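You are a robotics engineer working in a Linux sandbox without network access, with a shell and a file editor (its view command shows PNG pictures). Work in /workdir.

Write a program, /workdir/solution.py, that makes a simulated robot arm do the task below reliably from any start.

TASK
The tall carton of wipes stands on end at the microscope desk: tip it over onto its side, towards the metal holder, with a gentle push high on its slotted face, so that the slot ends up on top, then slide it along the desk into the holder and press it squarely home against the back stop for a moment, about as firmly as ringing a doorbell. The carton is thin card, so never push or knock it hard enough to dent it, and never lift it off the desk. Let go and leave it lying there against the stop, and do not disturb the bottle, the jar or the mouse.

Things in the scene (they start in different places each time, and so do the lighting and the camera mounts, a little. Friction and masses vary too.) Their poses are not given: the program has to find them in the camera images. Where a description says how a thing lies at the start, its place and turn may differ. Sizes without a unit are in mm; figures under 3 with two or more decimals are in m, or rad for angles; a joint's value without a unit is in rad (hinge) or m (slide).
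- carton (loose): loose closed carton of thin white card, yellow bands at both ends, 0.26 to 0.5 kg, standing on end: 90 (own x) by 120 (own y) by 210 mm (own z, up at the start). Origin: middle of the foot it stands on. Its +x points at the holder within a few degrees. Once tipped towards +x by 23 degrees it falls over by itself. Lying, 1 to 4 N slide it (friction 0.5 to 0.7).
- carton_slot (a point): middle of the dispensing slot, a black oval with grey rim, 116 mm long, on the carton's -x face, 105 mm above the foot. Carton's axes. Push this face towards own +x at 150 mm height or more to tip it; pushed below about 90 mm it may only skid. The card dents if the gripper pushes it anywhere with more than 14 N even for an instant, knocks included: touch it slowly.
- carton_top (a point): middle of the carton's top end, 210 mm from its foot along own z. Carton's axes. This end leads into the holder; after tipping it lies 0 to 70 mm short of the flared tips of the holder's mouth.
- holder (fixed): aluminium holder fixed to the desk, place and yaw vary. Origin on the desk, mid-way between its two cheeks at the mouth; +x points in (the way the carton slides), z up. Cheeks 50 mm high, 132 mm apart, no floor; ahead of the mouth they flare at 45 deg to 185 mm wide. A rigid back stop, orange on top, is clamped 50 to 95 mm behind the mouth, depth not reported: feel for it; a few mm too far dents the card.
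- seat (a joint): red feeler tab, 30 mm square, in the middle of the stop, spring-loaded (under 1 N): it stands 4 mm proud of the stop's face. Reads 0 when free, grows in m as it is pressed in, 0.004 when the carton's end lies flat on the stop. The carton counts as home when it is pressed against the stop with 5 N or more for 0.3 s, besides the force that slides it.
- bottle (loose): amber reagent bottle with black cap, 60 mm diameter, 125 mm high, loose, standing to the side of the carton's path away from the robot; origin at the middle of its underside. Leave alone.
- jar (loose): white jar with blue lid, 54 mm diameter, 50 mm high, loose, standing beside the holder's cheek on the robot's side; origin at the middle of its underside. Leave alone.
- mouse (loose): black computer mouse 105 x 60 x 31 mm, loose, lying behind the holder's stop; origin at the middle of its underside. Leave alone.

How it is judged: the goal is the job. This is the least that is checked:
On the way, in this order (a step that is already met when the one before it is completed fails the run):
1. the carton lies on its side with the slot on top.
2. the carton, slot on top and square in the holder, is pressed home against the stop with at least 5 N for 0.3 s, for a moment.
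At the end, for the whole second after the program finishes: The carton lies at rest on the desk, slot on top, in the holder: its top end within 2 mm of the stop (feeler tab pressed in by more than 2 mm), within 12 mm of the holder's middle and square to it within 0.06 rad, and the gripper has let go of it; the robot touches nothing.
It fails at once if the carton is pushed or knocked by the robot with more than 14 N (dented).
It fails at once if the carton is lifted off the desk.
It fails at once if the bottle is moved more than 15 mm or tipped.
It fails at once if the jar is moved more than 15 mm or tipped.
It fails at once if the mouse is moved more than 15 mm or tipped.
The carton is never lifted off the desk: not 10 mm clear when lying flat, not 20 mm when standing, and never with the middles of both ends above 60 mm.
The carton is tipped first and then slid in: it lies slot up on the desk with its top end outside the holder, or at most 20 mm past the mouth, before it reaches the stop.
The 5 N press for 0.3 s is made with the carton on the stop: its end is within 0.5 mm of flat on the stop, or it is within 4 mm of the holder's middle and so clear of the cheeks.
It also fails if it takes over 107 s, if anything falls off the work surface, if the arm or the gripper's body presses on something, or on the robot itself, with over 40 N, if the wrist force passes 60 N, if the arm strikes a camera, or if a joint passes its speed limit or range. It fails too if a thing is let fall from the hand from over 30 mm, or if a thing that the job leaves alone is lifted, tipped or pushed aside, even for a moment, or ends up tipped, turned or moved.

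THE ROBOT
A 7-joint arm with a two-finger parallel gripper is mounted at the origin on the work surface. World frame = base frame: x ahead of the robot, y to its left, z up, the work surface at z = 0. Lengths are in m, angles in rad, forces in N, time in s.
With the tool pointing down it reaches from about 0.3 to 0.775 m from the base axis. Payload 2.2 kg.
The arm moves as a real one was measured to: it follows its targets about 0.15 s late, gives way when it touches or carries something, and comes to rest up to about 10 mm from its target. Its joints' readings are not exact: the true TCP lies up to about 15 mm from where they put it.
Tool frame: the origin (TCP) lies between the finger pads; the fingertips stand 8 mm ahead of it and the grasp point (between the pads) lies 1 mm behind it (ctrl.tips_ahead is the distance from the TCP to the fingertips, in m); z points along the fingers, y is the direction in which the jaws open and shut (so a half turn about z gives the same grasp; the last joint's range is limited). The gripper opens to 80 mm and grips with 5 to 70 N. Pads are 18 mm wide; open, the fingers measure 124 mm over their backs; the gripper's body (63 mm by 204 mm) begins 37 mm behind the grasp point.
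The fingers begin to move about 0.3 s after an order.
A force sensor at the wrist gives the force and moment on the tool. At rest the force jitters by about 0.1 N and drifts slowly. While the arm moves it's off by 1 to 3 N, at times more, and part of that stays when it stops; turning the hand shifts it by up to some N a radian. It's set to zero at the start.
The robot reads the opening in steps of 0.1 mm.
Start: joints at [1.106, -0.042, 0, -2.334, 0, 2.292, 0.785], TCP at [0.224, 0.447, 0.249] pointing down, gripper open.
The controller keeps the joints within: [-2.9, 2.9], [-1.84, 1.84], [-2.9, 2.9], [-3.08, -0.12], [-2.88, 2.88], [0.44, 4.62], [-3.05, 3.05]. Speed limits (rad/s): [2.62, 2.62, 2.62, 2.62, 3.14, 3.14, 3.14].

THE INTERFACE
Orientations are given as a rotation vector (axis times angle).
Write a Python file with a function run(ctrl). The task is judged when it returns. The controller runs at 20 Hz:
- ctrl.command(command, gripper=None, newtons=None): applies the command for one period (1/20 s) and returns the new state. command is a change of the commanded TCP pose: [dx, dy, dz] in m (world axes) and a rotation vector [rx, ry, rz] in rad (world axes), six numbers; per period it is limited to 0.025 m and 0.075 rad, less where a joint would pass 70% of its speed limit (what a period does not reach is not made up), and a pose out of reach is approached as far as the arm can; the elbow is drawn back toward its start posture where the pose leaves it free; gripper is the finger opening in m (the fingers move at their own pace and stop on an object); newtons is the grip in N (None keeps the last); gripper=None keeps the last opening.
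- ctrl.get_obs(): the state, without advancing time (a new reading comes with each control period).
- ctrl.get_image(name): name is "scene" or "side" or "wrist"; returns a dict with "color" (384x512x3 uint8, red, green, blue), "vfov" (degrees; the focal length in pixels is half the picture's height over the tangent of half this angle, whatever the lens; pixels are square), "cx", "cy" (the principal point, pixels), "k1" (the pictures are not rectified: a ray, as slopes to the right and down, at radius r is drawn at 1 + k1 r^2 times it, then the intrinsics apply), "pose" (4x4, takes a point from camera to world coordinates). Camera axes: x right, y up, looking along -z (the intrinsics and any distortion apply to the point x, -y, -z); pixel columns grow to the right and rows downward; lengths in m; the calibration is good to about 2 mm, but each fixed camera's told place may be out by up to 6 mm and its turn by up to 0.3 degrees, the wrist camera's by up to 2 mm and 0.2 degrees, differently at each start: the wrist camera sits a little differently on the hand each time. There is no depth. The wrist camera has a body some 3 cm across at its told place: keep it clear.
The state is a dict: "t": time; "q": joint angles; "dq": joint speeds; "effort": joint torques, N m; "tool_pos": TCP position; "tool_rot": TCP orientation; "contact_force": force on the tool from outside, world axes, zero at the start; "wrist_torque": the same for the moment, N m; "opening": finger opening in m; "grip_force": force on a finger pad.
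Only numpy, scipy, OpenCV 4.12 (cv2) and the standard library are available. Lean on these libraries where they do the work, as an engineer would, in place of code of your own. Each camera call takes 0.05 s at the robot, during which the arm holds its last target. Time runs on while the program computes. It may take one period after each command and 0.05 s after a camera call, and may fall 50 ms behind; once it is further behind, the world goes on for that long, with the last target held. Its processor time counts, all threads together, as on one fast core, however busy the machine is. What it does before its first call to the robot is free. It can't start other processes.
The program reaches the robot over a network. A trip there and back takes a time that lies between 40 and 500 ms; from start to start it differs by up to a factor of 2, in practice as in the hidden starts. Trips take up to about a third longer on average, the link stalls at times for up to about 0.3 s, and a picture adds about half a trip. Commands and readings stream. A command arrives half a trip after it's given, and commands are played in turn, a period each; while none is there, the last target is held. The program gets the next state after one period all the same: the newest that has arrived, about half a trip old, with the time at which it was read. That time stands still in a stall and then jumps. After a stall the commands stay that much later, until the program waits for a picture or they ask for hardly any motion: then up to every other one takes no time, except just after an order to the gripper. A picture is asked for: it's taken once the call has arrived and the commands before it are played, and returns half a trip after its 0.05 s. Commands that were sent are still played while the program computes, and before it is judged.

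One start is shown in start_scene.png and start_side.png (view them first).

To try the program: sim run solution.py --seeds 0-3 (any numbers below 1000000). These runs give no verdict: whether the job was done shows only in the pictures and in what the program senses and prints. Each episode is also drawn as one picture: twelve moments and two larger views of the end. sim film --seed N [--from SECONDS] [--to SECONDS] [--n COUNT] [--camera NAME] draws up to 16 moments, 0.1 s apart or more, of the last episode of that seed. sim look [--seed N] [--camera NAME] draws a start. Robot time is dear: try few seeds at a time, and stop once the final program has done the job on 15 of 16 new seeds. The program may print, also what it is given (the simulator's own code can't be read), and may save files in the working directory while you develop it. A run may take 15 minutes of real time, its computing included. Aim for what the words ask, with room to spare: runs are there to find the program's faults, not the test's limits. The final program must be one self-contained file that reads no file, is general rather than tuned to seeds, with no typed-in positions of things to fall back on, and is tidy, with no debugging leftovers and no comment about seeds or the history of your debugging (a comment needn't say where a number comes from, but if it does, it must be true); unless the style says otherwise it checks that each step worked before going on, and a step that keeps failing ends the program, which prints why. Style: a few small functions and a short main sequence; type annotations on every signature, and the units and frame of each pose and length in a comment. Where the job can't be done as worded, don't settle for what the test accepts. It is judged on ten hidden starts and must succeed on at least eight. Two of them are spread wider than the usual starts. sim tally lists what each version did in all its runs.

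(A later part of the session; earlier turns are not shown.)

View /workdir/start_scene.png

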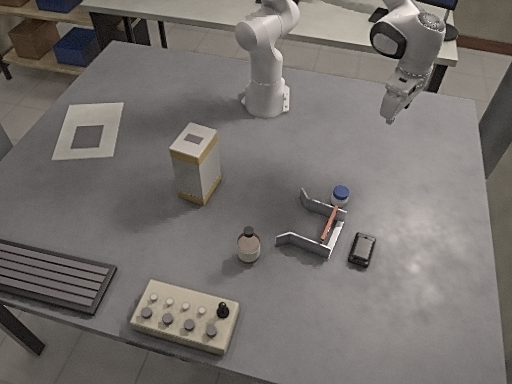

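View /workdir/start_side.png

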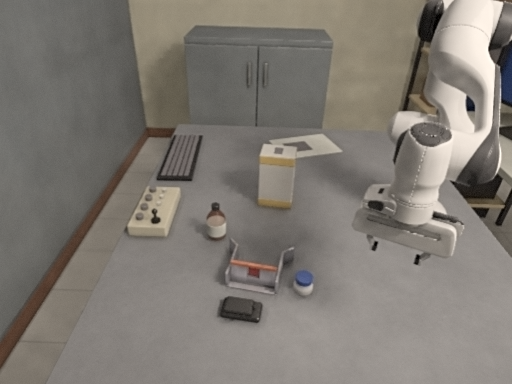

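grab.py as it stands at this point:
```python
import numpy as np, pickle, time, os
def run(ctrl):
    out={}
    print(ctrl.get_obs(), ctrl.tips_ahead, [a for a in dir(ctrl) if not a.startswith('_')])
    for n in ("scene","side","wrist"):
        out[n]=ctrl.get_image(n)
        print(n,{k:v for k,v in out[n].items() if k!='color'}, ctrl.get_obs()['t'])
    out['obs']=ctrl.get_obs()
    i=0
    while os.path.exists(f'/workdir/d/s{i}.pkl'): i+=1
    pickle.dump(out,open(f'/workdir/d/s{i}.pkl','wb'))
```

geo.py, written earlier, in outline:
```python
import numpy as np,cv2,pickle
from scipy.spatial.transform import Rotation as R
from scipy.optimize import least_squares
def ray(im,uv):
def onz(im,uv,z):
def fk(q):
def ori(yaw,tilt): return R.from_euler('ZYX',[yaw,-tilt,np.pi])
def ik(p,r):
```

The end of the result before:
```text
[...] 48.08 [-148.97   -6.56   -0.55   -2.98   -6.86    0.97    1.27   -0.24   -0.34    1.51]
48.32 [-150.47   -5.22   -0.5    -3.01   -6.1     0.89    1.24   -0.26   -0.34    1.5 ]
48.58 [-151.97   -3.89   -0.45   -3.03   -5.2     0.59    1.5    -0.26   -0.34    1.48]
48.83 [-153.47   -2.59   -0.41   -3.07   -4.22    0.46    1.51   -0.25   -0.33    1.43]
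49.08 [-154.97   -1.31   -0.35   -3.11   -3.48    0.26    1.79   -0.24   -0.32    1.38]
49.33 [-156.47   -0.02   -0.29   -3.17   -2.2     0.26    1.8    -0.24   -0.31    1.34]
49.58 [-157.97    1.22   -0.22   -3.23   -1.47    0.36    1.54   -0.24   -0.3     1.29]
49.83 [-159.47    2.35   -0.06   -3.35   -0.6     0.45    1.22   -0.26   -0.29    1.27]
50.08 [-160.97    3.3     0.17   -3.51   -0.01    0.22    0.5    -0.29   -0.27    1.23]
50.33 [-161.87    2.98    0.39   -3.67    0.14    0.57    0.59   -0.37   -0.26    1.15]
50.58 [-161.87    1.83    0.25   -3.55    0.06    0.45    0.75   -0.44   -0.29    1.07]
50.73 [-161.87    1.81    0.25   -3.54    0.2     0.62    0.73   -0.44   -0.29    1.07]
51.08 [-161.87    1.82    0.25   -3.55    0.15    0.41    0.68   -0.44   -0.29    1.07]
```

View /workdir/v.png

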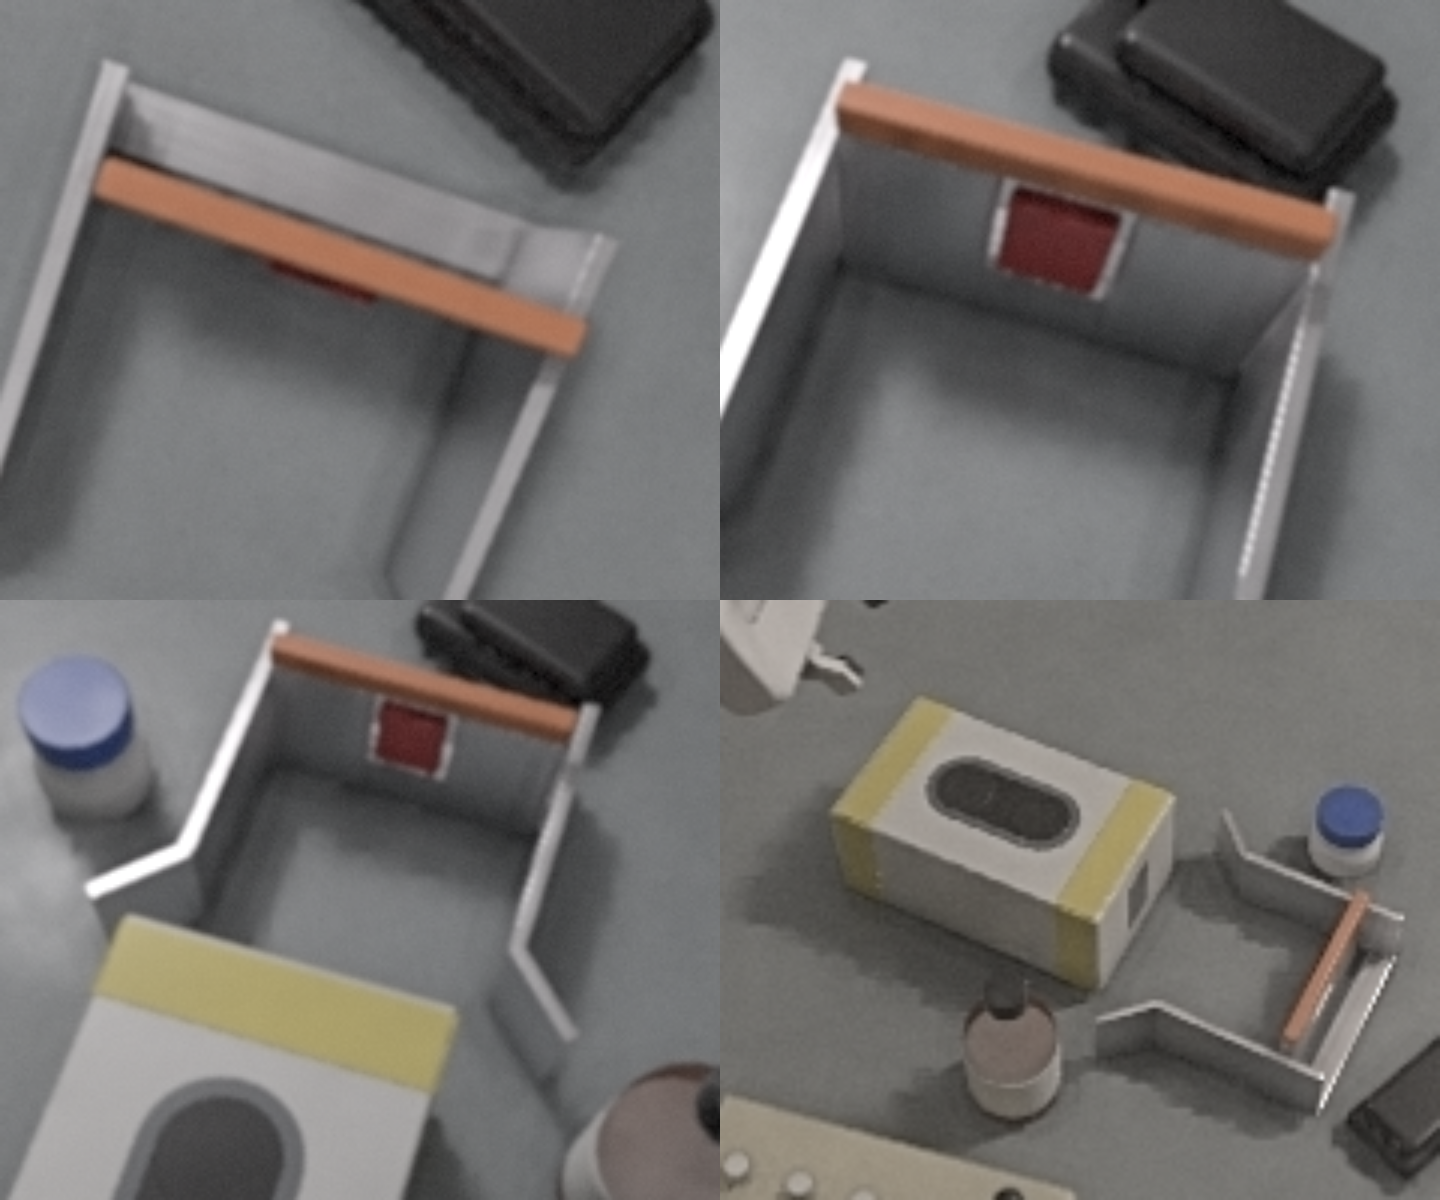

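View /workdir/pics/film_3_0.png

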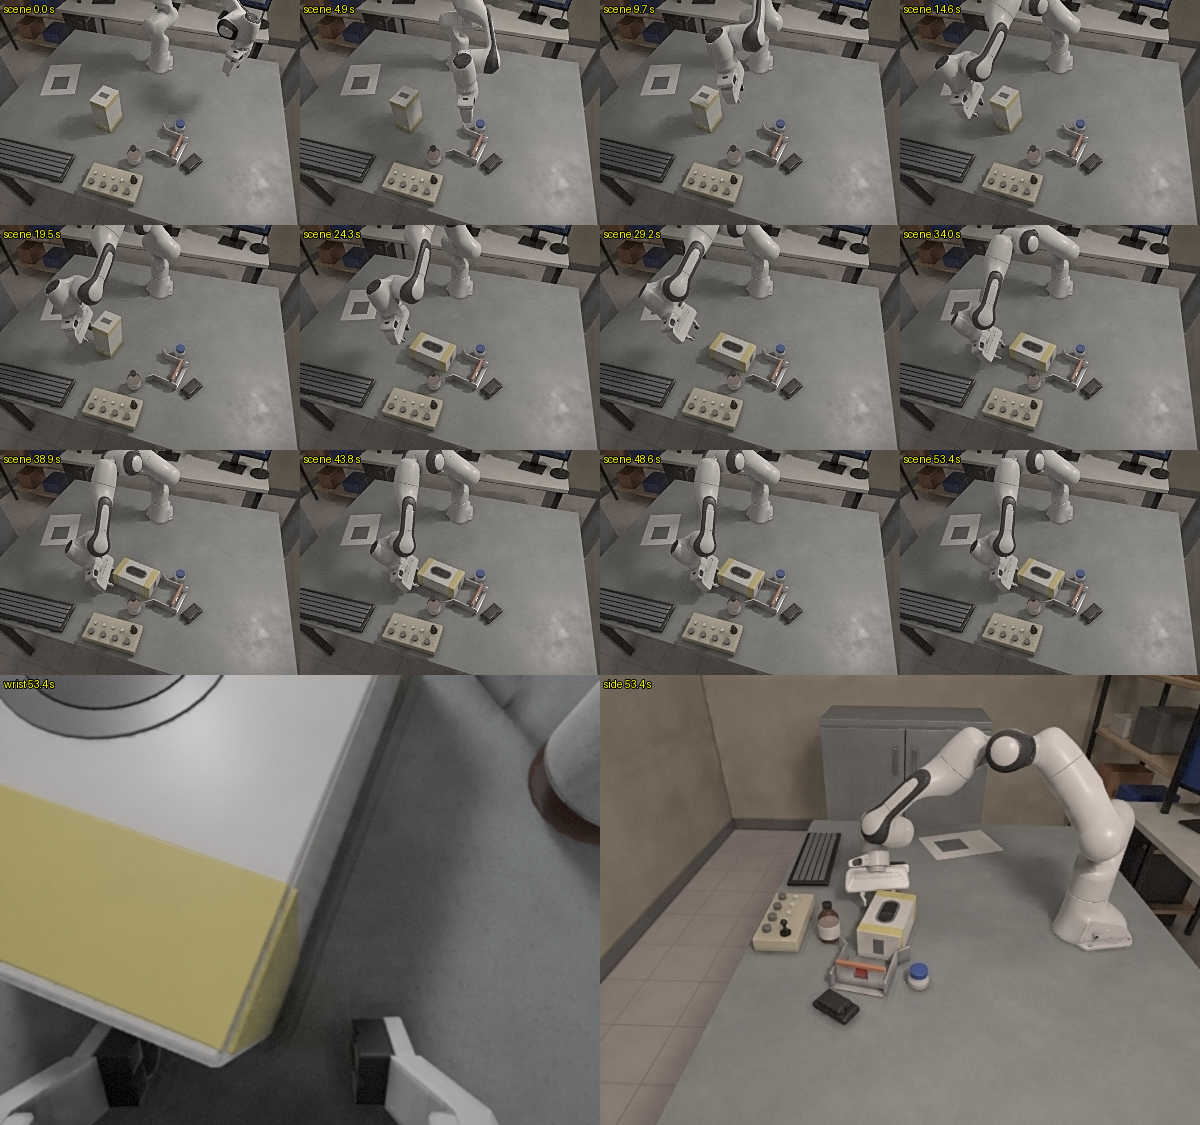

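```bash
cd /workdir; cat > grab.py <<'E'
import pickle
def run(ctrl):
    out={n:ctrl.get_image(n) for n in ("scene","side")}
    k='%.4f'%out['scene']['pose'][1,3]; print(k)
    pickle.dump(out,open(f'/workdir/d/g{k}.pkl','wb'))
E
sim run grab.py --seeds 2-21 | grep -A0 -E "^seed|^    " | paste - - | awk '{print $2,$NF}' | tr '\n' ' '
cat > vis.py <<'E'
from dataclasses import dataclass
from itertools import product

import cv2
import numpy as np
from scipy import ndimage, optimize
from scipy.spatial.transform import Rotation

Array = np.ndarray
UP = np.array([0.0, 0.0, 1.0])

class Failure(Exception):
    """A step did not work; the message says why."""

@dataclass
class Model:
    name: str
    blocks: Array
    bare_axis: int | None
    tint: tuple[float, float]

def bands(a=.002,b=.030): return [(a,b),(.21-b,.21-a)]
STANDING = Model("standing carton", np.array([[[-.045,-.06,a],[.045,.06,b]] for a,b in bands()]),2,(0.,1.))
LYING = Model("lying carton", np.array([[[a,-.06,0],[b,.06,.09]] for a,b in bands()]),0,(0.,1.))
STOP = Model("stop", np.array([[[0,-.065,.06],[.01,.065,.066]]]),None,(.7,.7))

def frame(position: Array, yaw: float) -> Array:
    pose = np.eye(4)
    pose[:3, :3] = Rotation.from_rotvec(yaw * UP).as_matrix()
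    pose[:3, 3] = position
    return pose

def apply(pose: Array, points: Array) -> Array:
    return points @ pose[:3, :3].T + pose[:3, 3]

def yaw_of(pose: Array) -> float:
    return float(np.arctan2(pose[1, 0], pose[0, 0]))

def project(view: dict, points: Array) -> Array:
    local = apply(np.linalg.inv(view["pose"]), points)
    slopes = local[..., :2] * [1, -1] / -local[..., 2:]
    slopes *= 1 + view["k1"] * np.minimum((slopes**2).sum(-1, keepdims=True), 2.0)
    focal = view["color"].shape[0] / 2 / np.tan(np.radians(view["vfov"]) / 2)
    return focal * slopes + [view["cx"], view["cy"]]

def tint_map(view: dict, model: Model) -> Array:
    lab = cv2.cvtColor(view["color"].astype(np.float32) / 255, cv2.COLOR_RGB2LAB)
    return cv2.GaussianBlur(lab[..., 1:] @ np.float32(model.tint), (0, 0), 0.8)

def sample(image: Array, pixels: Array) -> Array:
    return ndimage.map_coordinates(image, [pixels[..., 1], pixels[..., 0]], order=1, mode="nearest")

def outline(model: Model, eye: Array) -> Array:
    """(n, 3, 3): point, point along the edge, point on coloured face"""
    rows = []
    for block in model.blocks:
        shown = {(axis, side): axis != model.bare_axis and (eye[axis] - block[side, axis]) * (side - 0.5) > 0
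                 for axis, side in product(range(3), range(2))}
        for (axis, side), (other, other_side) in product(shown, shown):
            if axis == other or not shown[axis, side] or shown[other, other_side]:
                continue
            along = 3 - axis - other
            centre = block.mean(0)
            centre[axis] = block[side, axis]
            count = max(3, round((block[1, along] - block[0, along]) / 0.005))
            for share in np.linspace(0.15, 0.85, count):
                point = centre.copy()
                point[other] = block[other_side, other]
                point[along] = block[0, along] + share * (block[1, along] - block[0, along])
                rows.append([point, point + 0.001 * np.eye(3)[along], centre])
    return np.array(rows)

def match_edges(view, tint, model, pose, reach):
    marks = outline(model, apply(np.linalg.inv(pose), view["pose"][:3, 3]))
    pixel, ahead, inside = project(view, apply(pose, marks)).transpose(1, 0, 2)
    normal = (ahead - pixel)[:, ::-1] * [1, -1]
    normal /= np.linalg.norm(normal, axis=1, keepdims=True)
    normal *= np.sign(((inside - pixel) * normal).sum(1, keepdims=True))
    scale = np.linalg.norm(ahead - pixel, axis=1).max() / 0.001
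    span = max(3.0, reach * scale)
    offsets = np.arange(-span, span, 0.25)
    profile = sample(tint, pixel[:, None] + offsets[:, None] * normal[:, None])
    slope = ndimage.gaussian_filter1d(profile, 3, order=1, mode="nearest") * 4
    in_view = ((pixel > 3) & (pixel < np.array(tint.shape[::-1]) - 4)).all(1)
    good = in_view & (slope.max(1) > 1.5)
    found = pixel + offsets[slope.argmax(1), None] * normal
    return marks[good, 0], found[good], normal[good], in_view.sum()

def fit(views, model, guess, slack, reach=.03):
    tints = [tint_map(view, model) for view in views]
    def moved(x):
        change = np.eye(4)
        change[:3, 3], change[:3, :3] = (x * slack)[:3], Rotation.from_rotvec((x * slack)[3:]).as_matrix()
        return guess @ change
    def misses(x, matches):
        pose = moved(x)
        return np.concatenate([((project(view, apply(pose, points)) - found) * normal).sum(1)
                               for view, (points, found, normal, _) in zip(views, matches)])
    x = np.zeros(6)
    for r in (reach, reach/2, reach/6, reach/10):
        matches = [match_edges(view, tint, model, moved(x), r) for view, tint in zip(views, tints)]
        x = optimize.least_squares(lambda x: np.r_[misses(x, matches), x], x, loss="soft_l1", f_scale=.5, max_nfev=15).x
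    m=misses(x, matches)
    return moved(x), (np.abs(m) < 1.5).sum()/sum(k[3] for k in matches), np.median(np.abs(m))

def desk_grid():
    return np.stack(np.meshgrid(np.arange(0.25, 0.9, 0.004), np.arange(-0.55, 0.55, 0.004), [0.0]), -1)[:, :, 0]

def best_blob(score, grid):
    labels, _ = ndimage.label(score > score.max() / 2)
    return grid[labels == labels.flat[score.argmax()]]

def survey(views):
    grid = desk_grid()
    yellow, orange = [], []
    for view in views:
        towards = (view["pose"][:3, 3] - grid) * [1, 1, 0]
        skin = grid + 0.052 * towards / np.linalg.norm(towards, axis=-1, keepdims=True)
        tint = tint_map(view, STANDING)
        low, middle, high = (sample(tint, project(view, skin + z * UP)) for z in (0.016, 0.105, 0.194))
        yellow.append(np.minimum(low, high) - middle)
        tint = tint_map(view, Model('',None,None,(1,0)))
        t2=tint_map(view,STANDING)
        px=project(view, grid + 0.064 * UP)
        orange.append(np.minimum(sample(tint-np.median(tint), px),sample(t2-np.median(t2), px)))
    yellow, orange = np.min(yellow, 0), np.min(orange, 0)
    foot = best_blob(yellow, grid).mean(0)
    bar = best_blob(orange, grid)
    across = np.linalg.svd(bar - bar.mean(0), full_matrices=False)[2][1]
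    across *= np.sign(across @ (bar.mean(0) - foot))
    yaw = np.arctan2(across[1], across[0])
    return frame(foot, yaw), frame(bar.mean(0), yaw), yellow.max(), orange.max()
FLAT=np.array([.05,.05,.002,1e-6,1e-6,.2])
E
cat > b.py <<'E'
from vis import *
import pickle,glob,time
np.set_printoptions(linewidth=200,suppress=True,precision=1)
for f in sorted(glob.glob('d/[gs]*.pkl')):
    d=pickle.load(open(f,'rb'));V=[d['scene'],d['side']];t=time.time()
    c0,s0,a,b=survey(V)
    c,q1,m1=fit(V,STANDING,c0,FLAT);s,q2,m2=fit(V,STOP,s0,FLAT,.015)
    rel=np.linalg.inv(s)@c
    print(f,'%.0f %.0f'%(a,b),c[:3,3]*1e3,(c-c0)[:2,3]*1e3,s[:3,3]*1e3,'yaw %.1f'%np.degrees(yaw_of(s)),'rel',rel[:2,3]*1e3,'%.1f'%np.degrees(yaw_of(rel)),'front',apply(rel,np.array([.255,0,0]))[:2]*1e3,'q %.2f %.2f %.2f %.2f t%.2f'%(q1,m1,q2,m2,time.time()-t))
E
echo; python3 b.py
```

```text
2: -- seed s) 0.2784 0.2784 4: -- seed s) 0.2755 0.2755 6: -- seed s) 0.2705 0.2705 8: -- seed s) 0.2947 0.2947 10: -- seed s) 0.3041 0.3041 12: -- seed s) 0.2888 0.2888 14: -- seed s) 0.2630 0.2630 16: -- seed s) 0.2725 0.2725 18: -- seed s) 0.2817 0.2817 20: -- seed s) 0.2681 0.2681 
d/g0.2630.pkl 34 11 [477.6 330.1   0.2] [ 38.5 -32.2] [554.7 298.8  -0.3] yaw -101.3 rel [-15.6 -81.8] 10.3 front [235.4 -36.3] q 0.10 0.46 0.98 0.76 t0.67
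d/g0.2681.pkl 29 14 [287.8 178.8   2.5] [-46.4 -33.1] [470.6 190.5  -0.7] yaw 79.7 rel [-44.4 177.7] 7.7 front [208.3 212. ] q 0.10 0.42 0.95 0.74 t0.42
d/g0.2705.pkl 30 12 [297.6 170.4  13.6] [-42.6 -27.2] [468.9 164.6   5.9] yaw -96.6 rel [  14.  -170.8] 2.4 front [ 268.8 -160.2] q 0.11 0.50 0.95 0.74 t0.44
d/g0.2725.pkl 32 14 [481.  328.    0.1] [ 38.5 -36.4] [580.  294.8   5.5] yaw -93.4 rel [ -27.2 -100.8] 4.0 front [227.1 -82.9] q 0.10 0.39 0.87 0.75 t0.45
d/g0.2726.pkl 28 15 [330.7 214.   -1.3] [ -4.4 -47.8] [457.7 270.2   3.5] yaw 91.8 rel [-52.2 128.6] 31.5 front [165.2 261.8] q 0.08 0.46 0.89 0.77 t0.42
d/g0.2755.pkl 35 15 [335.  283.4 -74. ] [-14.6 -88.9] [484.4 293.4   0.3] yaw -95.8 rel [  25.2 -147.6] -7.0 front [ 278.2 -178.8] q 0.04 0.05 0.81 0.72 t0.49
d/g0.2775.pkl 31 13 [369.9 287.9   0.8] [-53.5   8.3] [558.3 278.2   7.2] yaw -80.9 rel [ -39.5 -184.5] 13.0 front [ 208.9 -126.9] q 0.07 0.64 0.84 0.73 t0.44
d/g0.2784.pkl 31 16 [296.3 300.1   4. ] [-47.6 -22.3] [481.1 290.8   2.8] yaw -86.9 rel [ -19.2 -184.1] -12.2 front [ 230.  -238.1] q 0.10 0.57 0.92 0.73 t0.43
d/g0.2817.pkl 14 10 [493.  383.4  33.7] [63.3 -9. ] [560.  343.    4.5] yaw -100.9 rel [-27.  -73.5] 3.3 front [227.5 -59. ] q 0.11 0.28 0.91 0.63 t0.45
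d/g0.2819.pkl 15 8 [485.2 342.3  25.4] [55.8  0.1] [567.4 310.4   0.3] yaw -93.9 rel [-26.3 -84.2] 7.0 front [226.8 -53. ] q 0.07 0.24 0.95 0.75 t0.43
d/g0.2844.pkl 17 9 [457.2 177.7  -0. ] [ 43.4 -13.4] [555.4 161.6  13.2] yaw -93.6 rel [ -9.9 -99. ] 10.4 front [240.9 -53. ] q 0.06 0.50 0.92 0.81 t0.46
d/g0.2869.pkl 21 10 [304.6  93.1  -1.1] [-48.1 -52.1] [485.4 177.9   6.2] yaw 95.9 rel [-65.7 188.6] -2.2 front [189.1 178.7] q 0.08 0.26 0.88 1.00 t0.44
d/g0.2888.pkl 34 15 [443.8 299.5  -0.3] [-19. -52.] [602.6 316.1   4.3] yaw -96.7 rel [  34.9 -155.8] 41.6 front [225.6  13.6] q 0.07 0.77 0.94 0.74 t0.41
d/g0.2912.pkl 28 7 [359.2 317.6   0.3] [-46.3 -25.9] [539.7 300.6  -1.2] yaw -100.1 rel [  15.1 -180.6] 2.8 front [ 269.8 -168. ] q 0.09 0.35 0.92 0.75 t0.37
d/g0.2926.pkl 20 10 [461.8 265.8   0.2] [ 40.3 -28.8] [555.7 243.   -0.3] yaw -98.5 rel [ -8.7 -96.3] 13.3 front [239.4 -37.4] q 0.08 0.55 0.99 0.73 t0.43
d/g0.2935.pkl 20 10 [422.2 345.   -0. ] [-33.1 -37.1] [586.9 368.5  -0.7] yaw -98.3 rel [  47.1 -159.5] 19.4 front [287.6 -74.9] q 0.07 0.41 0.95 0.75 t0.41
d/g0.2939.pkl 34 16 [466.4 200.1  13.1] [-31.1 -32. ] [627.  187.9   2.1] yaw -99.5 rel [  14.6 -160.4] 23.4 front [248.6 -59.1] q 0.09 0.83 0.82 0.73 t0.47
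d/g0.2947.pkl 20 12 [411.9 226.5  26.1] [69.3  2.5] [483.2 204.5  -2.8] yaw -84.6 rel [-28.6 -68.9] 0.4 front [226.4 -67.1] q 0.10 0.13 0.75 0.74 t0.42
d/g0.3035.pkl 16 7 [420.7 268.2   0.3] [ 38.  -29.8] [522.  245.   -1.7] yaw -99.7 rel [  -5.8 -103.8] 13.4 front [242.3 -44.9] q 0.07 0.33 0.86 0.73 t0.42
d/g0.3041.pkl 25 10 [381.9 189.   12.1] [-36.4 -30.7] [542.5 185.8   3.3] yaw -100.9 rel [  27.1 -158.4] 17.5 front [270.3 -81.7] q 0.11 0.51 0.95 0.74 t0.44
d/s0.pkl 22 12 [382.1 215.7   3.4] [-41.4 -31.1] [559.1 224.8   1.1] yaw -79.0 rel [ -24.9 -175.4] -11.8 front [ 224.7 -227.8] q 0.10 0.51 0.83 1.02 t0.40
d/s1.pkl 29 13 [498.8 216.7   0.1] [ 26.6 -33.7] [619.4 248.8  -1.9] yaw 78.1 rel [-56.4 111.4] 16.6 front [188.  184.4] q 0.12 0.64 0.87 0.52 t0.39
```

```bash
cd /workdir; sed -i 's/yellow.append(np.minimum(low, high) - middle)/yellow.append(np.minimum(low, high) - np.maximum(middle, np.median(middle)))/' vis.py; OMP_NUM_THREADS=1 python3 b.py
cat > c.py <<'E'
from vis import *
import vis,pickle
np.set_printoptions(linewidth=200,suppress=True,precision=2)
L,ims,u=pickle.load(open('d/ex1.pkl','rb'))
# per-edge residuals in mm, to size the models
def report(view,model,pose):
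    pts,found,n,_=match_edges(view,tint_map(view,model),model,pose,.003)
    m=((project(view,apply(pose,pts))-found)*n).sum(1)
    return m,pts
g=frame(np.array([.628,.244,0]),np.radians(79))
def calib(model,mk,x0,views,g,free):
    x=np.array(x0,float);P=[g]*len(views)
    for it in range(5):
        model.blocks=mk(x);P=[fit([v],model,p,free,.015 if it==0 else .006)[0] for v,p in zip(views,P)]
        M=[match_edges(v,tint_map(v,model),model,p,.003) for v,p in zip(views,P)]
        B=model.blocks.copy()
        def res(y):
            B2=mk(y[:len(x)]);out=[]
            for i,(v,p,(pts,f,n,_)) in enumerate(zip(views,P,M)):
                q=np.stack([np.interp(pts[:,k],np.unique(B[...,k]),np.unique(B2[...,k])) for k in range(3)],1)
                d=y[len(x)+4*i:][:4];out.append(((project(v,apply(p@frame(d[:3],d[3]),q))-f)*n).sum(1));out.append([(d[2]+p[2,3])/.003])
            return np.concatenate(out+[(y[:len(x)]-x0)/.01])
        s=optimize.least_squares(res,np.r_[x,np.zeros(4*len(views))],loss='soft_l1',f_scale=.3,x_scale=.001);x=s.x[:len(x)]
    print(x*1e3,np.median(abs(s.fun)))
    for p in P: print(p[:3,3]*1e3,np.degrees(yaw_of(p)))
F=np.array([.05,.05,.004,1e-6,1e-6,.2])
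calib(STOP,lambda x:np.array([[[0,-x[0],x[2]-x[3]],[x[1],x[0],x[2]]]]),[.065,.01,.066,.006],[ims[0]['wrist'],ims[1]['wrist'],ims[4]['wrist'],ims[0]['scene'],ims[0]['side']],g,F)
g=frame(np.array([.56,-.1,0]),np.radians(81))
calib(LYING,lambda x:np.array([[[a,-x[2],0],[b,x[2],.09]] for a,b in bands(x[0],x[1])]),[.002,.03,.06],[ims[4]['wrist'],ims[5]['wrist'],ims[6]['wrist'],ims[4]['scene'],ims[4]['side']],g,F)
E
OMP_NUM_THREADS=1 python3 c.py
```

```text
d/g0.2630.pkl 16 11 [ 477.2 -113.8   -3.7] [-10.4   4.3] [552.7 289.   -0.3] yaw 78.7 rel [-409.7   -4.9] 0.8 front [-154.8   -1.4] q 0.82 0.50 0.98 0.76 t0.62
d/g0.2681.pkl 16 14 [ 406.9 -191.6   -6.3] [-0.3 -7.3] [470.6 190.5  -0.7] yaw 79.7 rel [-387.4   -5.9] 2.4 front [-132.6    4.7] q 0.85 0.49 0.95 0.74 t0.42
d/g0.2705.pkl 17 12 [ 432.3 -214.7    4. ] [-8.5 16.5] [467.8 154.7   6. ] yaw 83.3 rel [-371.    -7.9] 0.7 front [-116.    -4.7] q 0.82 0.50 0.95 0.74 t0.41
d/g0.2725.pkl 13 14 [565.9 -97.9   3.3] [-11.9  19.7] [579.4 284.9   5.5] yaw 86.5 rel [-382.9   -9.6] 2.7 front [-128.2    2.5] q 0.79 0.74 0.88 0.74 t0.39
d/g0.2726.pkl 15 15 [ 466.  -133.1    2.9] [-8.8 14.3] [457.7 270.2   3.5] yaw 91.8 rel [-403.3    4.3] -2.0 front [-148.5   -4.4] q 0.95 0.51 0.89 0.77 t0.35
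d/g0.2755.pkl 14 15 [450.5 -95.6  -3.8] [ 1.3 -5.2] [483.3 283.4   0.3] yaw 84.2 rel [-380.4   -5.7] -3.1 front [-125.8  -19.7] q 0.82 0.49 0.85 0.74 t0.36
d/g0.2775.pkl 14 13 [ 613.9 -125.1    2.8] [-11.5  17.5] [559.8 268.4   7.2] yaw 99.1 rel [-397.1    9.1] -1.0 front [-142.1    4.7] q 0.81 0.51 0.84 0.71 t0.35
d/g0.2784.pkl 18 16 [495.5 -96.6   1.5] [-12.1  17.6] [481.6 280.7   2.8] yaw 93.0 rel [-377.6    5.7] 0.6 front [-122.6    8.4] q 0.84 0.75 0.95 0.75 t0.37
d/g0.2817.pkl 14 10 [484.7 -36.9   2.9] [-8.8 13.1] [558.1 333.1   4.5] yaw 79.1 rel [-377.2    1.9] -1.2 front [-122.3   -3.3] q 0.72 0.51 0.91 0.71 t0.36
d/g0.2819.pkl 10 8 [ 545.5 -112.6   -2.1] [-14.2   8.8] [566.8 300.4   0.2] yaw 86.1 rel [-413.5   -6.5] 2.4 front [-158.7    4.3] q 0.81 0.51 0.94 0.74 t0.37
d/g0.2844.pkl 13 9 [ 529.2 -257.3    9.1] [-13.   35.9] [554.7 151.6  13.2] yaw 86.4 rel [-409.7   -0.4] -0.9 front [-154.7   -4.6] q 0.77 0.74 0.92 0.84 t0.39
d/g0.2869.pkl 11 10 [ 539.  -230.9    3.6] [-14.9  25.1] [485.4 177.9   6.2] yaw 95.9 rel [-412.2  -11. ] -0.6 front [-157.2  -13.6] q 0.73 0.76 0.88 1.00 t0.39
d/g0.2888.pkl 13 15 [566.2 -50.9   1.2] [-9.2  9.9] [601.4 306.2   4.2] yaw 83.3 rel [-358.7   -6.7] 3.0 front [-104.1    6.8] q 0.83 0.50 0.94 0.73 t0.37
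d/g0.2912.pkl 11 7 [ 467.8 -116.6   -5.7] [-0.9 -4.7] [538.  290.8  -1.1] yaw 79.9 rel [-413.3   -2.2] -0.0 front [-158.3   -2.4] q 0.82 0.47 0.91 0.76 t0.33
d/g0.2926.pkl 13 10 [ 494.6 -171.3   -4.4] [ 3.5 -5. ] [554.3 233.1  -0.3] yaw 81.4 rel [-408.8   -1.4] -0.4 front [-153.8   -3. ] q 0.83 0.26 0.99 0.72 t0.40
d/g0.2935.pkl 14 10 [536.4 -33.1   0.4] [-13.2  14.9] [585.5 358.6  -0.7] yaw 81.7 rel [-394.8   -8. ] 3.4 front [-140.2    7.1] q 0.74 0.50 0.95 0.75 t0.37
d/g0.2939.pkl 20 16 [ 563.3 -205.2   -0.1] [ 6.7 -3.9] [625.5 178.    2. ] yaw 80.4 rel [-388.2   -2.5] -1.9 front [-133.3  -10.9] q 0.85 0.47 0.82 0.73 t0.37
d/g0.2947.pkl 15 12 [ 512.2 -198.7  -11.2] [  0.7 -16.4] [484.1 194.6  -2.8] yaw 95.4 rel [-394.1    9.2] -3.8 front [-139.7   -7.8] q 0.91 0.50 0.75 0.86 t0.39
d/g0.3035.pkl 9 7 [ 435.8 -167.7   -9.2] [-6.2 -7.1] [520.3 235.1  -1.7] yaw 80.4 rel [-411.3   15.8] 1.9 front [-156.4   24.3] q 0.73 0.37 0.88 0.65 t0.46
d/g0.3041.pkl 12 10 [ 473.8 -181.     1.9] [0.6 4.3] [540.6 176.    3.4] yaw 79.2 rel [-363.2   -1.6] 2.2 front [-108.3    8.1] q 0.81 0.50 0.91 0.75 t0.39
d/s0.pkl 15 12 [ 627.5 -167.2   -2.5] [-15.    6.3] [561.1 215.1   1.1] yaw 101.1 rel [-387.9    8.3] -0.4 front [-132.9    6.5] q 0.84 0.51 0.84 1.00 t0.36
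d/s1.pkl 16 13 [ 535.7 -139.4   -4.4] [ 4.9 -8. ] [619.4 248.8  -1.9] yaw 78.1 rel [-397.2    1.9] 0.2 front [-142.2    3. ] q 0.84 0.74 0.87 0.52 t0.37
[63.56 10.38 67.42  6.71] 0.38081721221017634
[629.36 244.97  11.6 ] 79.24304259647502
[626.91 245.47   0.4 ] 80.55315049545746
[625.61 244.52  -8.36] 80.40017177947418
[614.39 249.69   2.46] 78.47295813983023
[621.27 250.1   -2.89] 79.0341253700281
[ 2.7  32.6  61.07] 0.12835458426544216
[ 556.19 -103.73    1.13] 80.11035190797362
[ 553.44 -100.4    -2.64] 80.1609421934204
[ 555.77 -102.2    10.37] 80.78927587711024
[543.74 -93.32  -0.69] 80.08348326908418
[550.75 -81.69   2.73] 80.25560466528039
```

```bash
cd /workdir; sed -i 's/def bands(a=.002,b=.030)/def bands(a=.002,b=.032)/; s/\[\[0,-.065,.06\],\[.01,.065,.066\]\]/[[0,-.064,.061],[.01,.064,.067]]/' vis.py; cat > e.py <<'E'
from vis import *
import pickle,glob
np.set_printoptions(linewidth=200,suppress=True,precision=2)
tiles=[]
for f in sorted(glob.glob('d/[gs]*.pkl')):
    d=pickle.load(open(f,'rb'));V=[d['scene'],d['side']]
    c0,s0,a,b=survey(V);s=fit(V,STOP,s0,FLAT,.015)[0]
    g=np.stack(np.meshgrid(np.arange(-.42,.0,.002),np.arange(-.26,-.08,.002),[0.]),-1)[:,:,0]
    sc=np.min([sample(tint_map(v,Model('',0,0,(1,0)))-np.median(tint_map(v,Model('',0,0,(1,0)))),project(v,apply(s,g+.085*UP))) for v in V],0)
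    print(f,best_blob(sc,g).mean(0)[:2]*1e3)
L,ims,u=pickle.load(open('d/ex1.pkl','rb'))
g=frame(np.array([.555,-.1,0]),np.radians(80))
S=np.array([.03,.03,.015,.02,.02,.1])
def e(p): return p[:3,3]*1e3,Rotation.from_matrix(p[:3,:3]).as_euler('ZYX',degrees=True)
for i in (4,5,6):
    c,q,m=fit([ims[i]['wrist']],LYING,g,S);print(i,*e(c),q,m)
    if i==4:
        s,q,m=fit([ims[i]['wrist']],STOP,c@frame(np.array([.35,0,0]),0),np.array([.05,.05,1e-6,1e-6,1e-6,.2]));print(*e(np.linalg.inv(s)@c),q,m)
for n in ('scene','side'):
    V=[ims[4][n]];F=np.array([.05,.05,1e-6,1e-6,1e-6,.2]);c=fit(V,LYING,g,F)[0];s=fit(V,STOP,c@frame(np.array([.35,0,0]),0),F)[0];print(n,*e(np.linalg.inv(s)@c))
E
OMP_NUM_THREADS=1 python3 e.py
```

```text
d/g0.2630.pkl [-127.78 -152.65]
d/g0.2681.pkl [-164.07 -169.03]
d/g0.2705.pkl [-172.47 -165.45]
d/g0.2725.pkl [-216.75 -169.95]
d/g0.2726.pkl [-188.5 -152.6]
d/g0.2755.pkl [-102.02 -157.56]
d/g0.2775.pkl [-183.12 -151.41]
d/g0.2784.pkl [-208.24 -159.21]
d/g0.2817.pkl [-124.46 -147.57]
d/g0.2819.pkl [-240.11 -176.47]
d/g0.2844.pkl [-147.73 -166.01]
d/g0.2869.pkl [-194.45 -171.09]
d/g0.2888.pkl [-103.6  -166.22]
d/g0.2912.pkl [-239.69 -164.59]
d/g0.2926.pkl [-125.03 -150.32]
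d/g0.2935.pkl [-133.01 -175.61]
d/g0.2939.pkl [-163.39 -153.3 ]
d/g0.2947.pkl [-193.43 -158.2 ]
d/g0.3035.pkl [-178.66 -142.58]
d/g0.3041.pkl [-148.57 -154.95]
d/s0.pkl [-224.19 -149.9 ]
d/s1.pkl [-144.27 -148.12]
4 [ 556.09 -104.91    2.44] [80.28  1.21  0.37] 0.9833333333333333 0.2105490279217071
[-352.42   13.07    0.  ] [-0.61 -0.    0.  ] 1.0 0.27795179172530515
5 [ 555.78 -104.27    3.14] [80.36  1.98 -0.78] 0.7267080745341615 0.2637627159090672
6 [ 556.64 -101.12    4.47] [80.24  1.7  -0.53] 1.0 0.11455989822298021
scene [-349.96   -2.51   -0.  ] [1.49 0.   0.  ]
side [-345.81    2.68    0.  ] [ 1.71 -0.   -0.  ]
```

```bash
cd /workdir; cat > f.py <<'E'
from vis import *
from geo import onz
import pickle
np.set_printoptions(linewidth=200,suppress=True,precision=2)
L,ims,u=pickle.load(open('d/ex1.pkl','rb'))
S=np.array([.03,.03,.015,.02,.02,.1]);F=np.array([.05,.05,1e-6,1e-6,1e-6,.2])
tiles=[]
for i,model,g,sl in [(i,LYING,frame(np.array([.555,-.1,0]),1.4),S) for i in (4,5,6)]+[(i,STOP,frame(np.array([.627,.245,0]),1.39),F) for i in (0,1,4)]:
    v=ims[i]['wrist'];p=fit([v],model,g,sl)[0]
    pts,f,n,_=match_edges(v,tint_map(v,model),model,p,.003)
    im=cv2.resize(v['color'],None,fx=3,fy=3)
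    for a in f: cv2.circle(im,tuple(np.int32((a+.5)*3)),1,(0,0,255),-1)
    if i==4 or model is STOP: tiles.append(im[:500,400:1400])
    for key in np.unique(pts[:,[0,2]].round(5),axis=0):
        m=(abs(pts[:,[0,2]]-key)<1e-5).all(1)
        if m.sum()<6: continue
        w=onz(v,f[m],key[1]);l=apply(np.linalg.inv(frame(p[:3,3],np.radians(80))),w);k=np.polyfit(l[:,1],l[:,0],1)
        d=w.mean(0)-v['pose'][:3,3]
        print(i,model.name,key*1e3,m.sum(),'yaw %.2f'%(80-np.degrees(k[0])),'D/H %.2f'%(d@[.174,.985,0]/-d[2]),'rms mm %.2f'%(np.std(l[:,0]-np.polyval(k,l[:,1]))*1e3))
cv2.imwrite('v.png',np.vstack([np.hstack(tiles[:2]),np.hstack(tiles[2:])])[:,:,::-1])
E
python3 f.py
```

View /workdir/v.png

```text
4 lying carton [ 2. 90.] 24 yaw 80.05 D/H -0.21 rms mm 0.06
4 lying carton [32. 90.] 24 yaw 80.10 D/H -0.12 rms mm 0.07
4 lying carton [178.  90.] 24 yaw 80.38 D/H 0.37 rms mm 0.08
4 lying carton [208.  90.] 24 yaw 80.45 D/H 0.46 rms mm 0.10
5 lying carton [ 2. 90.] 24 yaw 80.34 D/H 0.14 rms mm 0.07
5 lying carton [32. 90.] 24 yaw 80.44 D/H 0.27 rms mm 0.05
5 lying carton [178.  90.] 22 yaw 80.67 D/H 0.91 rms mm 0.09
6 lying carton [ 2. 90.] 13 yaw 80.62 D/H 0.50 rms mm 0.02
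0 stop [ 0. 67.] 26 yaw 79.42 D/H -0.02 rms mm 0.89
0 stop [10. 67.] 26 yaw 79.22 D/H 0.02 rms mm 0.08
1 stop [ 0. 61.] 26 yaw 80.12 D/H 0.78 rms mm 0.58
1 stop [10. 67.] 26 yaw 80.98 D/H 0.85 rms mm 0.22
4 stop [ 0. 61.] 26 yaw 79.75 D/H 0.85 rms mm 0.78
4 stop [10. 67.] 26 yaw 81.16 D/H 0.89 rms mm 0.40
```

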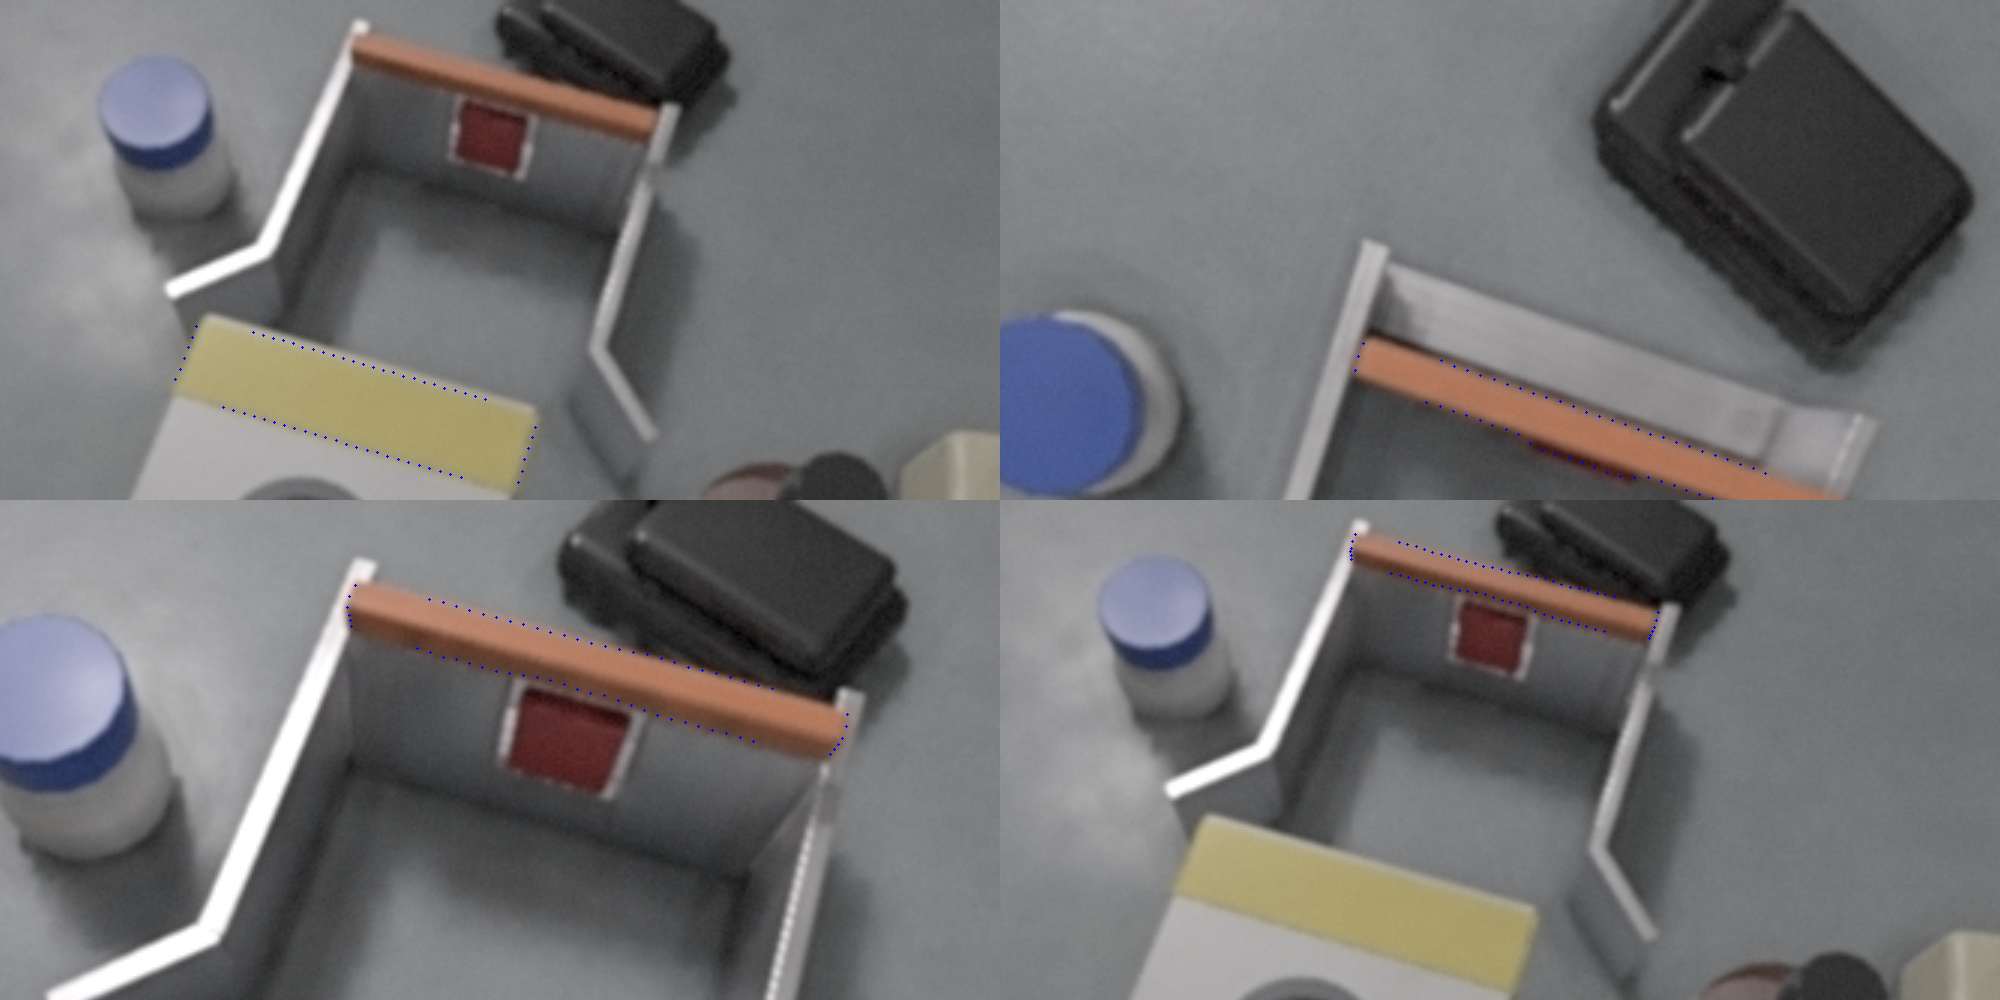

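```bash
cd /workdir; for g in 1.0 2.2; do echo gamma $g; sed "s/^L,ims/import vis\ndef tint_map(view,model):\n    c=(view['color'].astype(np.float32)\/255)**$g; c\/=np.median(c.reshape(-1,3),0)\n    return cv2.GaussianBlur(40\/$g*c@np.float32([.5,.5,-1] if model is LYING else [1,-.5,-.5]),(0,0),.8)\nvis.tint_map=tint_map\nL,ims/" f.py > f2.py; python3 f2.py; done; python3 -c "
import pickle,numpy as np
np.set_printoptions(linewidth=200)
L,ims,u=pickle.load(open('d/ex1.pkl','rb'))
print(ims[1]['wrist']['color'][48:78,370].T);print(ims[1]['wrist']['color'][25:55,280].T)"
```

```text
gamma 1.0
4 lying carton [ 2. 90.] 24 yaw 80.02 D/H -0.21 rms mm 0.07
4 lying carton [32. 90.] 24 yaw 80.11 D/H -0.12 rms mm 0.07
4 lying carton [178.  90.] 24 yaw 80.43 D/H 0.37 rms mm 0.10
4 lying carton [208.  90.] 24 yaw 80.52 D/H 0.46 rms mm 0.09
5 lying carton [ 2. 90.] 24 yaw 80.37 D/H 0.14 rms mm 0.09
5 lying carton [32. 90.] 24 yaw 80.42 D/H 0.28 rms mm 0.07
5 lying carton [178.  90.] 22 yaw 80.73 D/H 0.91 rms mm 0.09
6 lying carton [ 2. 90.] 13 yaw 80.63 D/H 0.50 rms mm 0.02
0 stop [ 0. 67.] 26 yaw 79.18 D/H -0.02 rms mm 0.49
0 stop [10. 67.] 26 yaw 79.24 D/H 0.02 rms mm 0.00
1 stop [ 0. 61.] 19 yaw 80.11 D/H 0.78 rms mm 0.33
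1 stop [10. 67.] 26 yaw 80.55 D/H 0.85 rms mm 0.13
4 stop [ 0. 61.] 26 yaw 79.83 D/H 0.85 rms mm 1.18
4 stop [10. 67.] 26 yaw 80.41 D/H 0.89 rms mm 0.22
gamma 2.2
4 lying carton [ 2. 90.] 24 yaw 80.01 D/H -0.22 rms mm 0.07
4 lying carton [32. 90.] 24 yaw 80.10 D/H -0.11 rms mm 0.05
4 lying carton [178.  90.] 24 yaw 80.41 D/H 0.37 rms mm 0.14
4 lying carton [208.  90.] 24 yaw 80.41 D/H 0.47 rms mm 0.13
5 lying carton [ 2. 90.] 24 yaw 80.38 D/H 0.14 rms mm 0.12
5 lying carton [32. 90.] 24 yaw 80.31 D/H 0.28 rms mm 0.10
5 lying carton [178.  90.] 18 yaw 80.10 D/H 0.91 rms mm 0.14
6 lying carton [ 2. 90.] 12 yaw 80.78 D/H 0.51 rms mm 0.04
0 stop [ 0. 67.] 26 yaw 79.33 D/H -0.02 rms mm 0.13
0 stop [10. 67.] 26 yaw 79.25 D/H 0.02 rms mm 0.07
1 stop [ 0. 61.] 22 yaw 80.59 D/H 0.80 rms mm 0.07
1 stop [10. 67.] 26 yaw 80.09 D/H 0.85 rms mm 0.08
4 stop [ 0. 61.] 26 yaw 78.48 D/H 0.86 rms mm 0.21
4 stop [10. 67.] 26 yaw 77.83 D/H 0.89 rms mm 0.15
[[ 45  42  30  43  35  40  39  43  53 105 154 174 178 181 178 182 182 179 176 164 149 133 118 110 104 100  96  94  93  95]
 [ 43  40  28  41  33  37  33  33  35  77 116 128 125 125 120 123 123 122 120 111 100  87  76  71  67  66  66  68  72  80]
 [ 43  40  28  41  33  37  32  29  28  66 100 106 100  97  91  94  95  94  94  86  76  66  56  53  51  51  52  57  64  75]]
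[[140 142 142 143 140 145 148 153 166 172 180 182 185 188 190 191 188 179 159 139 120 106 101 102  95  94  86  89  88  89]
 [142 144 143 144 141 143 142 140 143 139 138 134 133 134 135 137 135 128 111  93  77  66  63  66  62  64  62  71  77  82]
 [143 146 145 145 141 143 140 135 134 126 120 113 109 110 111 113 112 105  88  72  57  47  45  49  46  51  52  64  73  81]]
```

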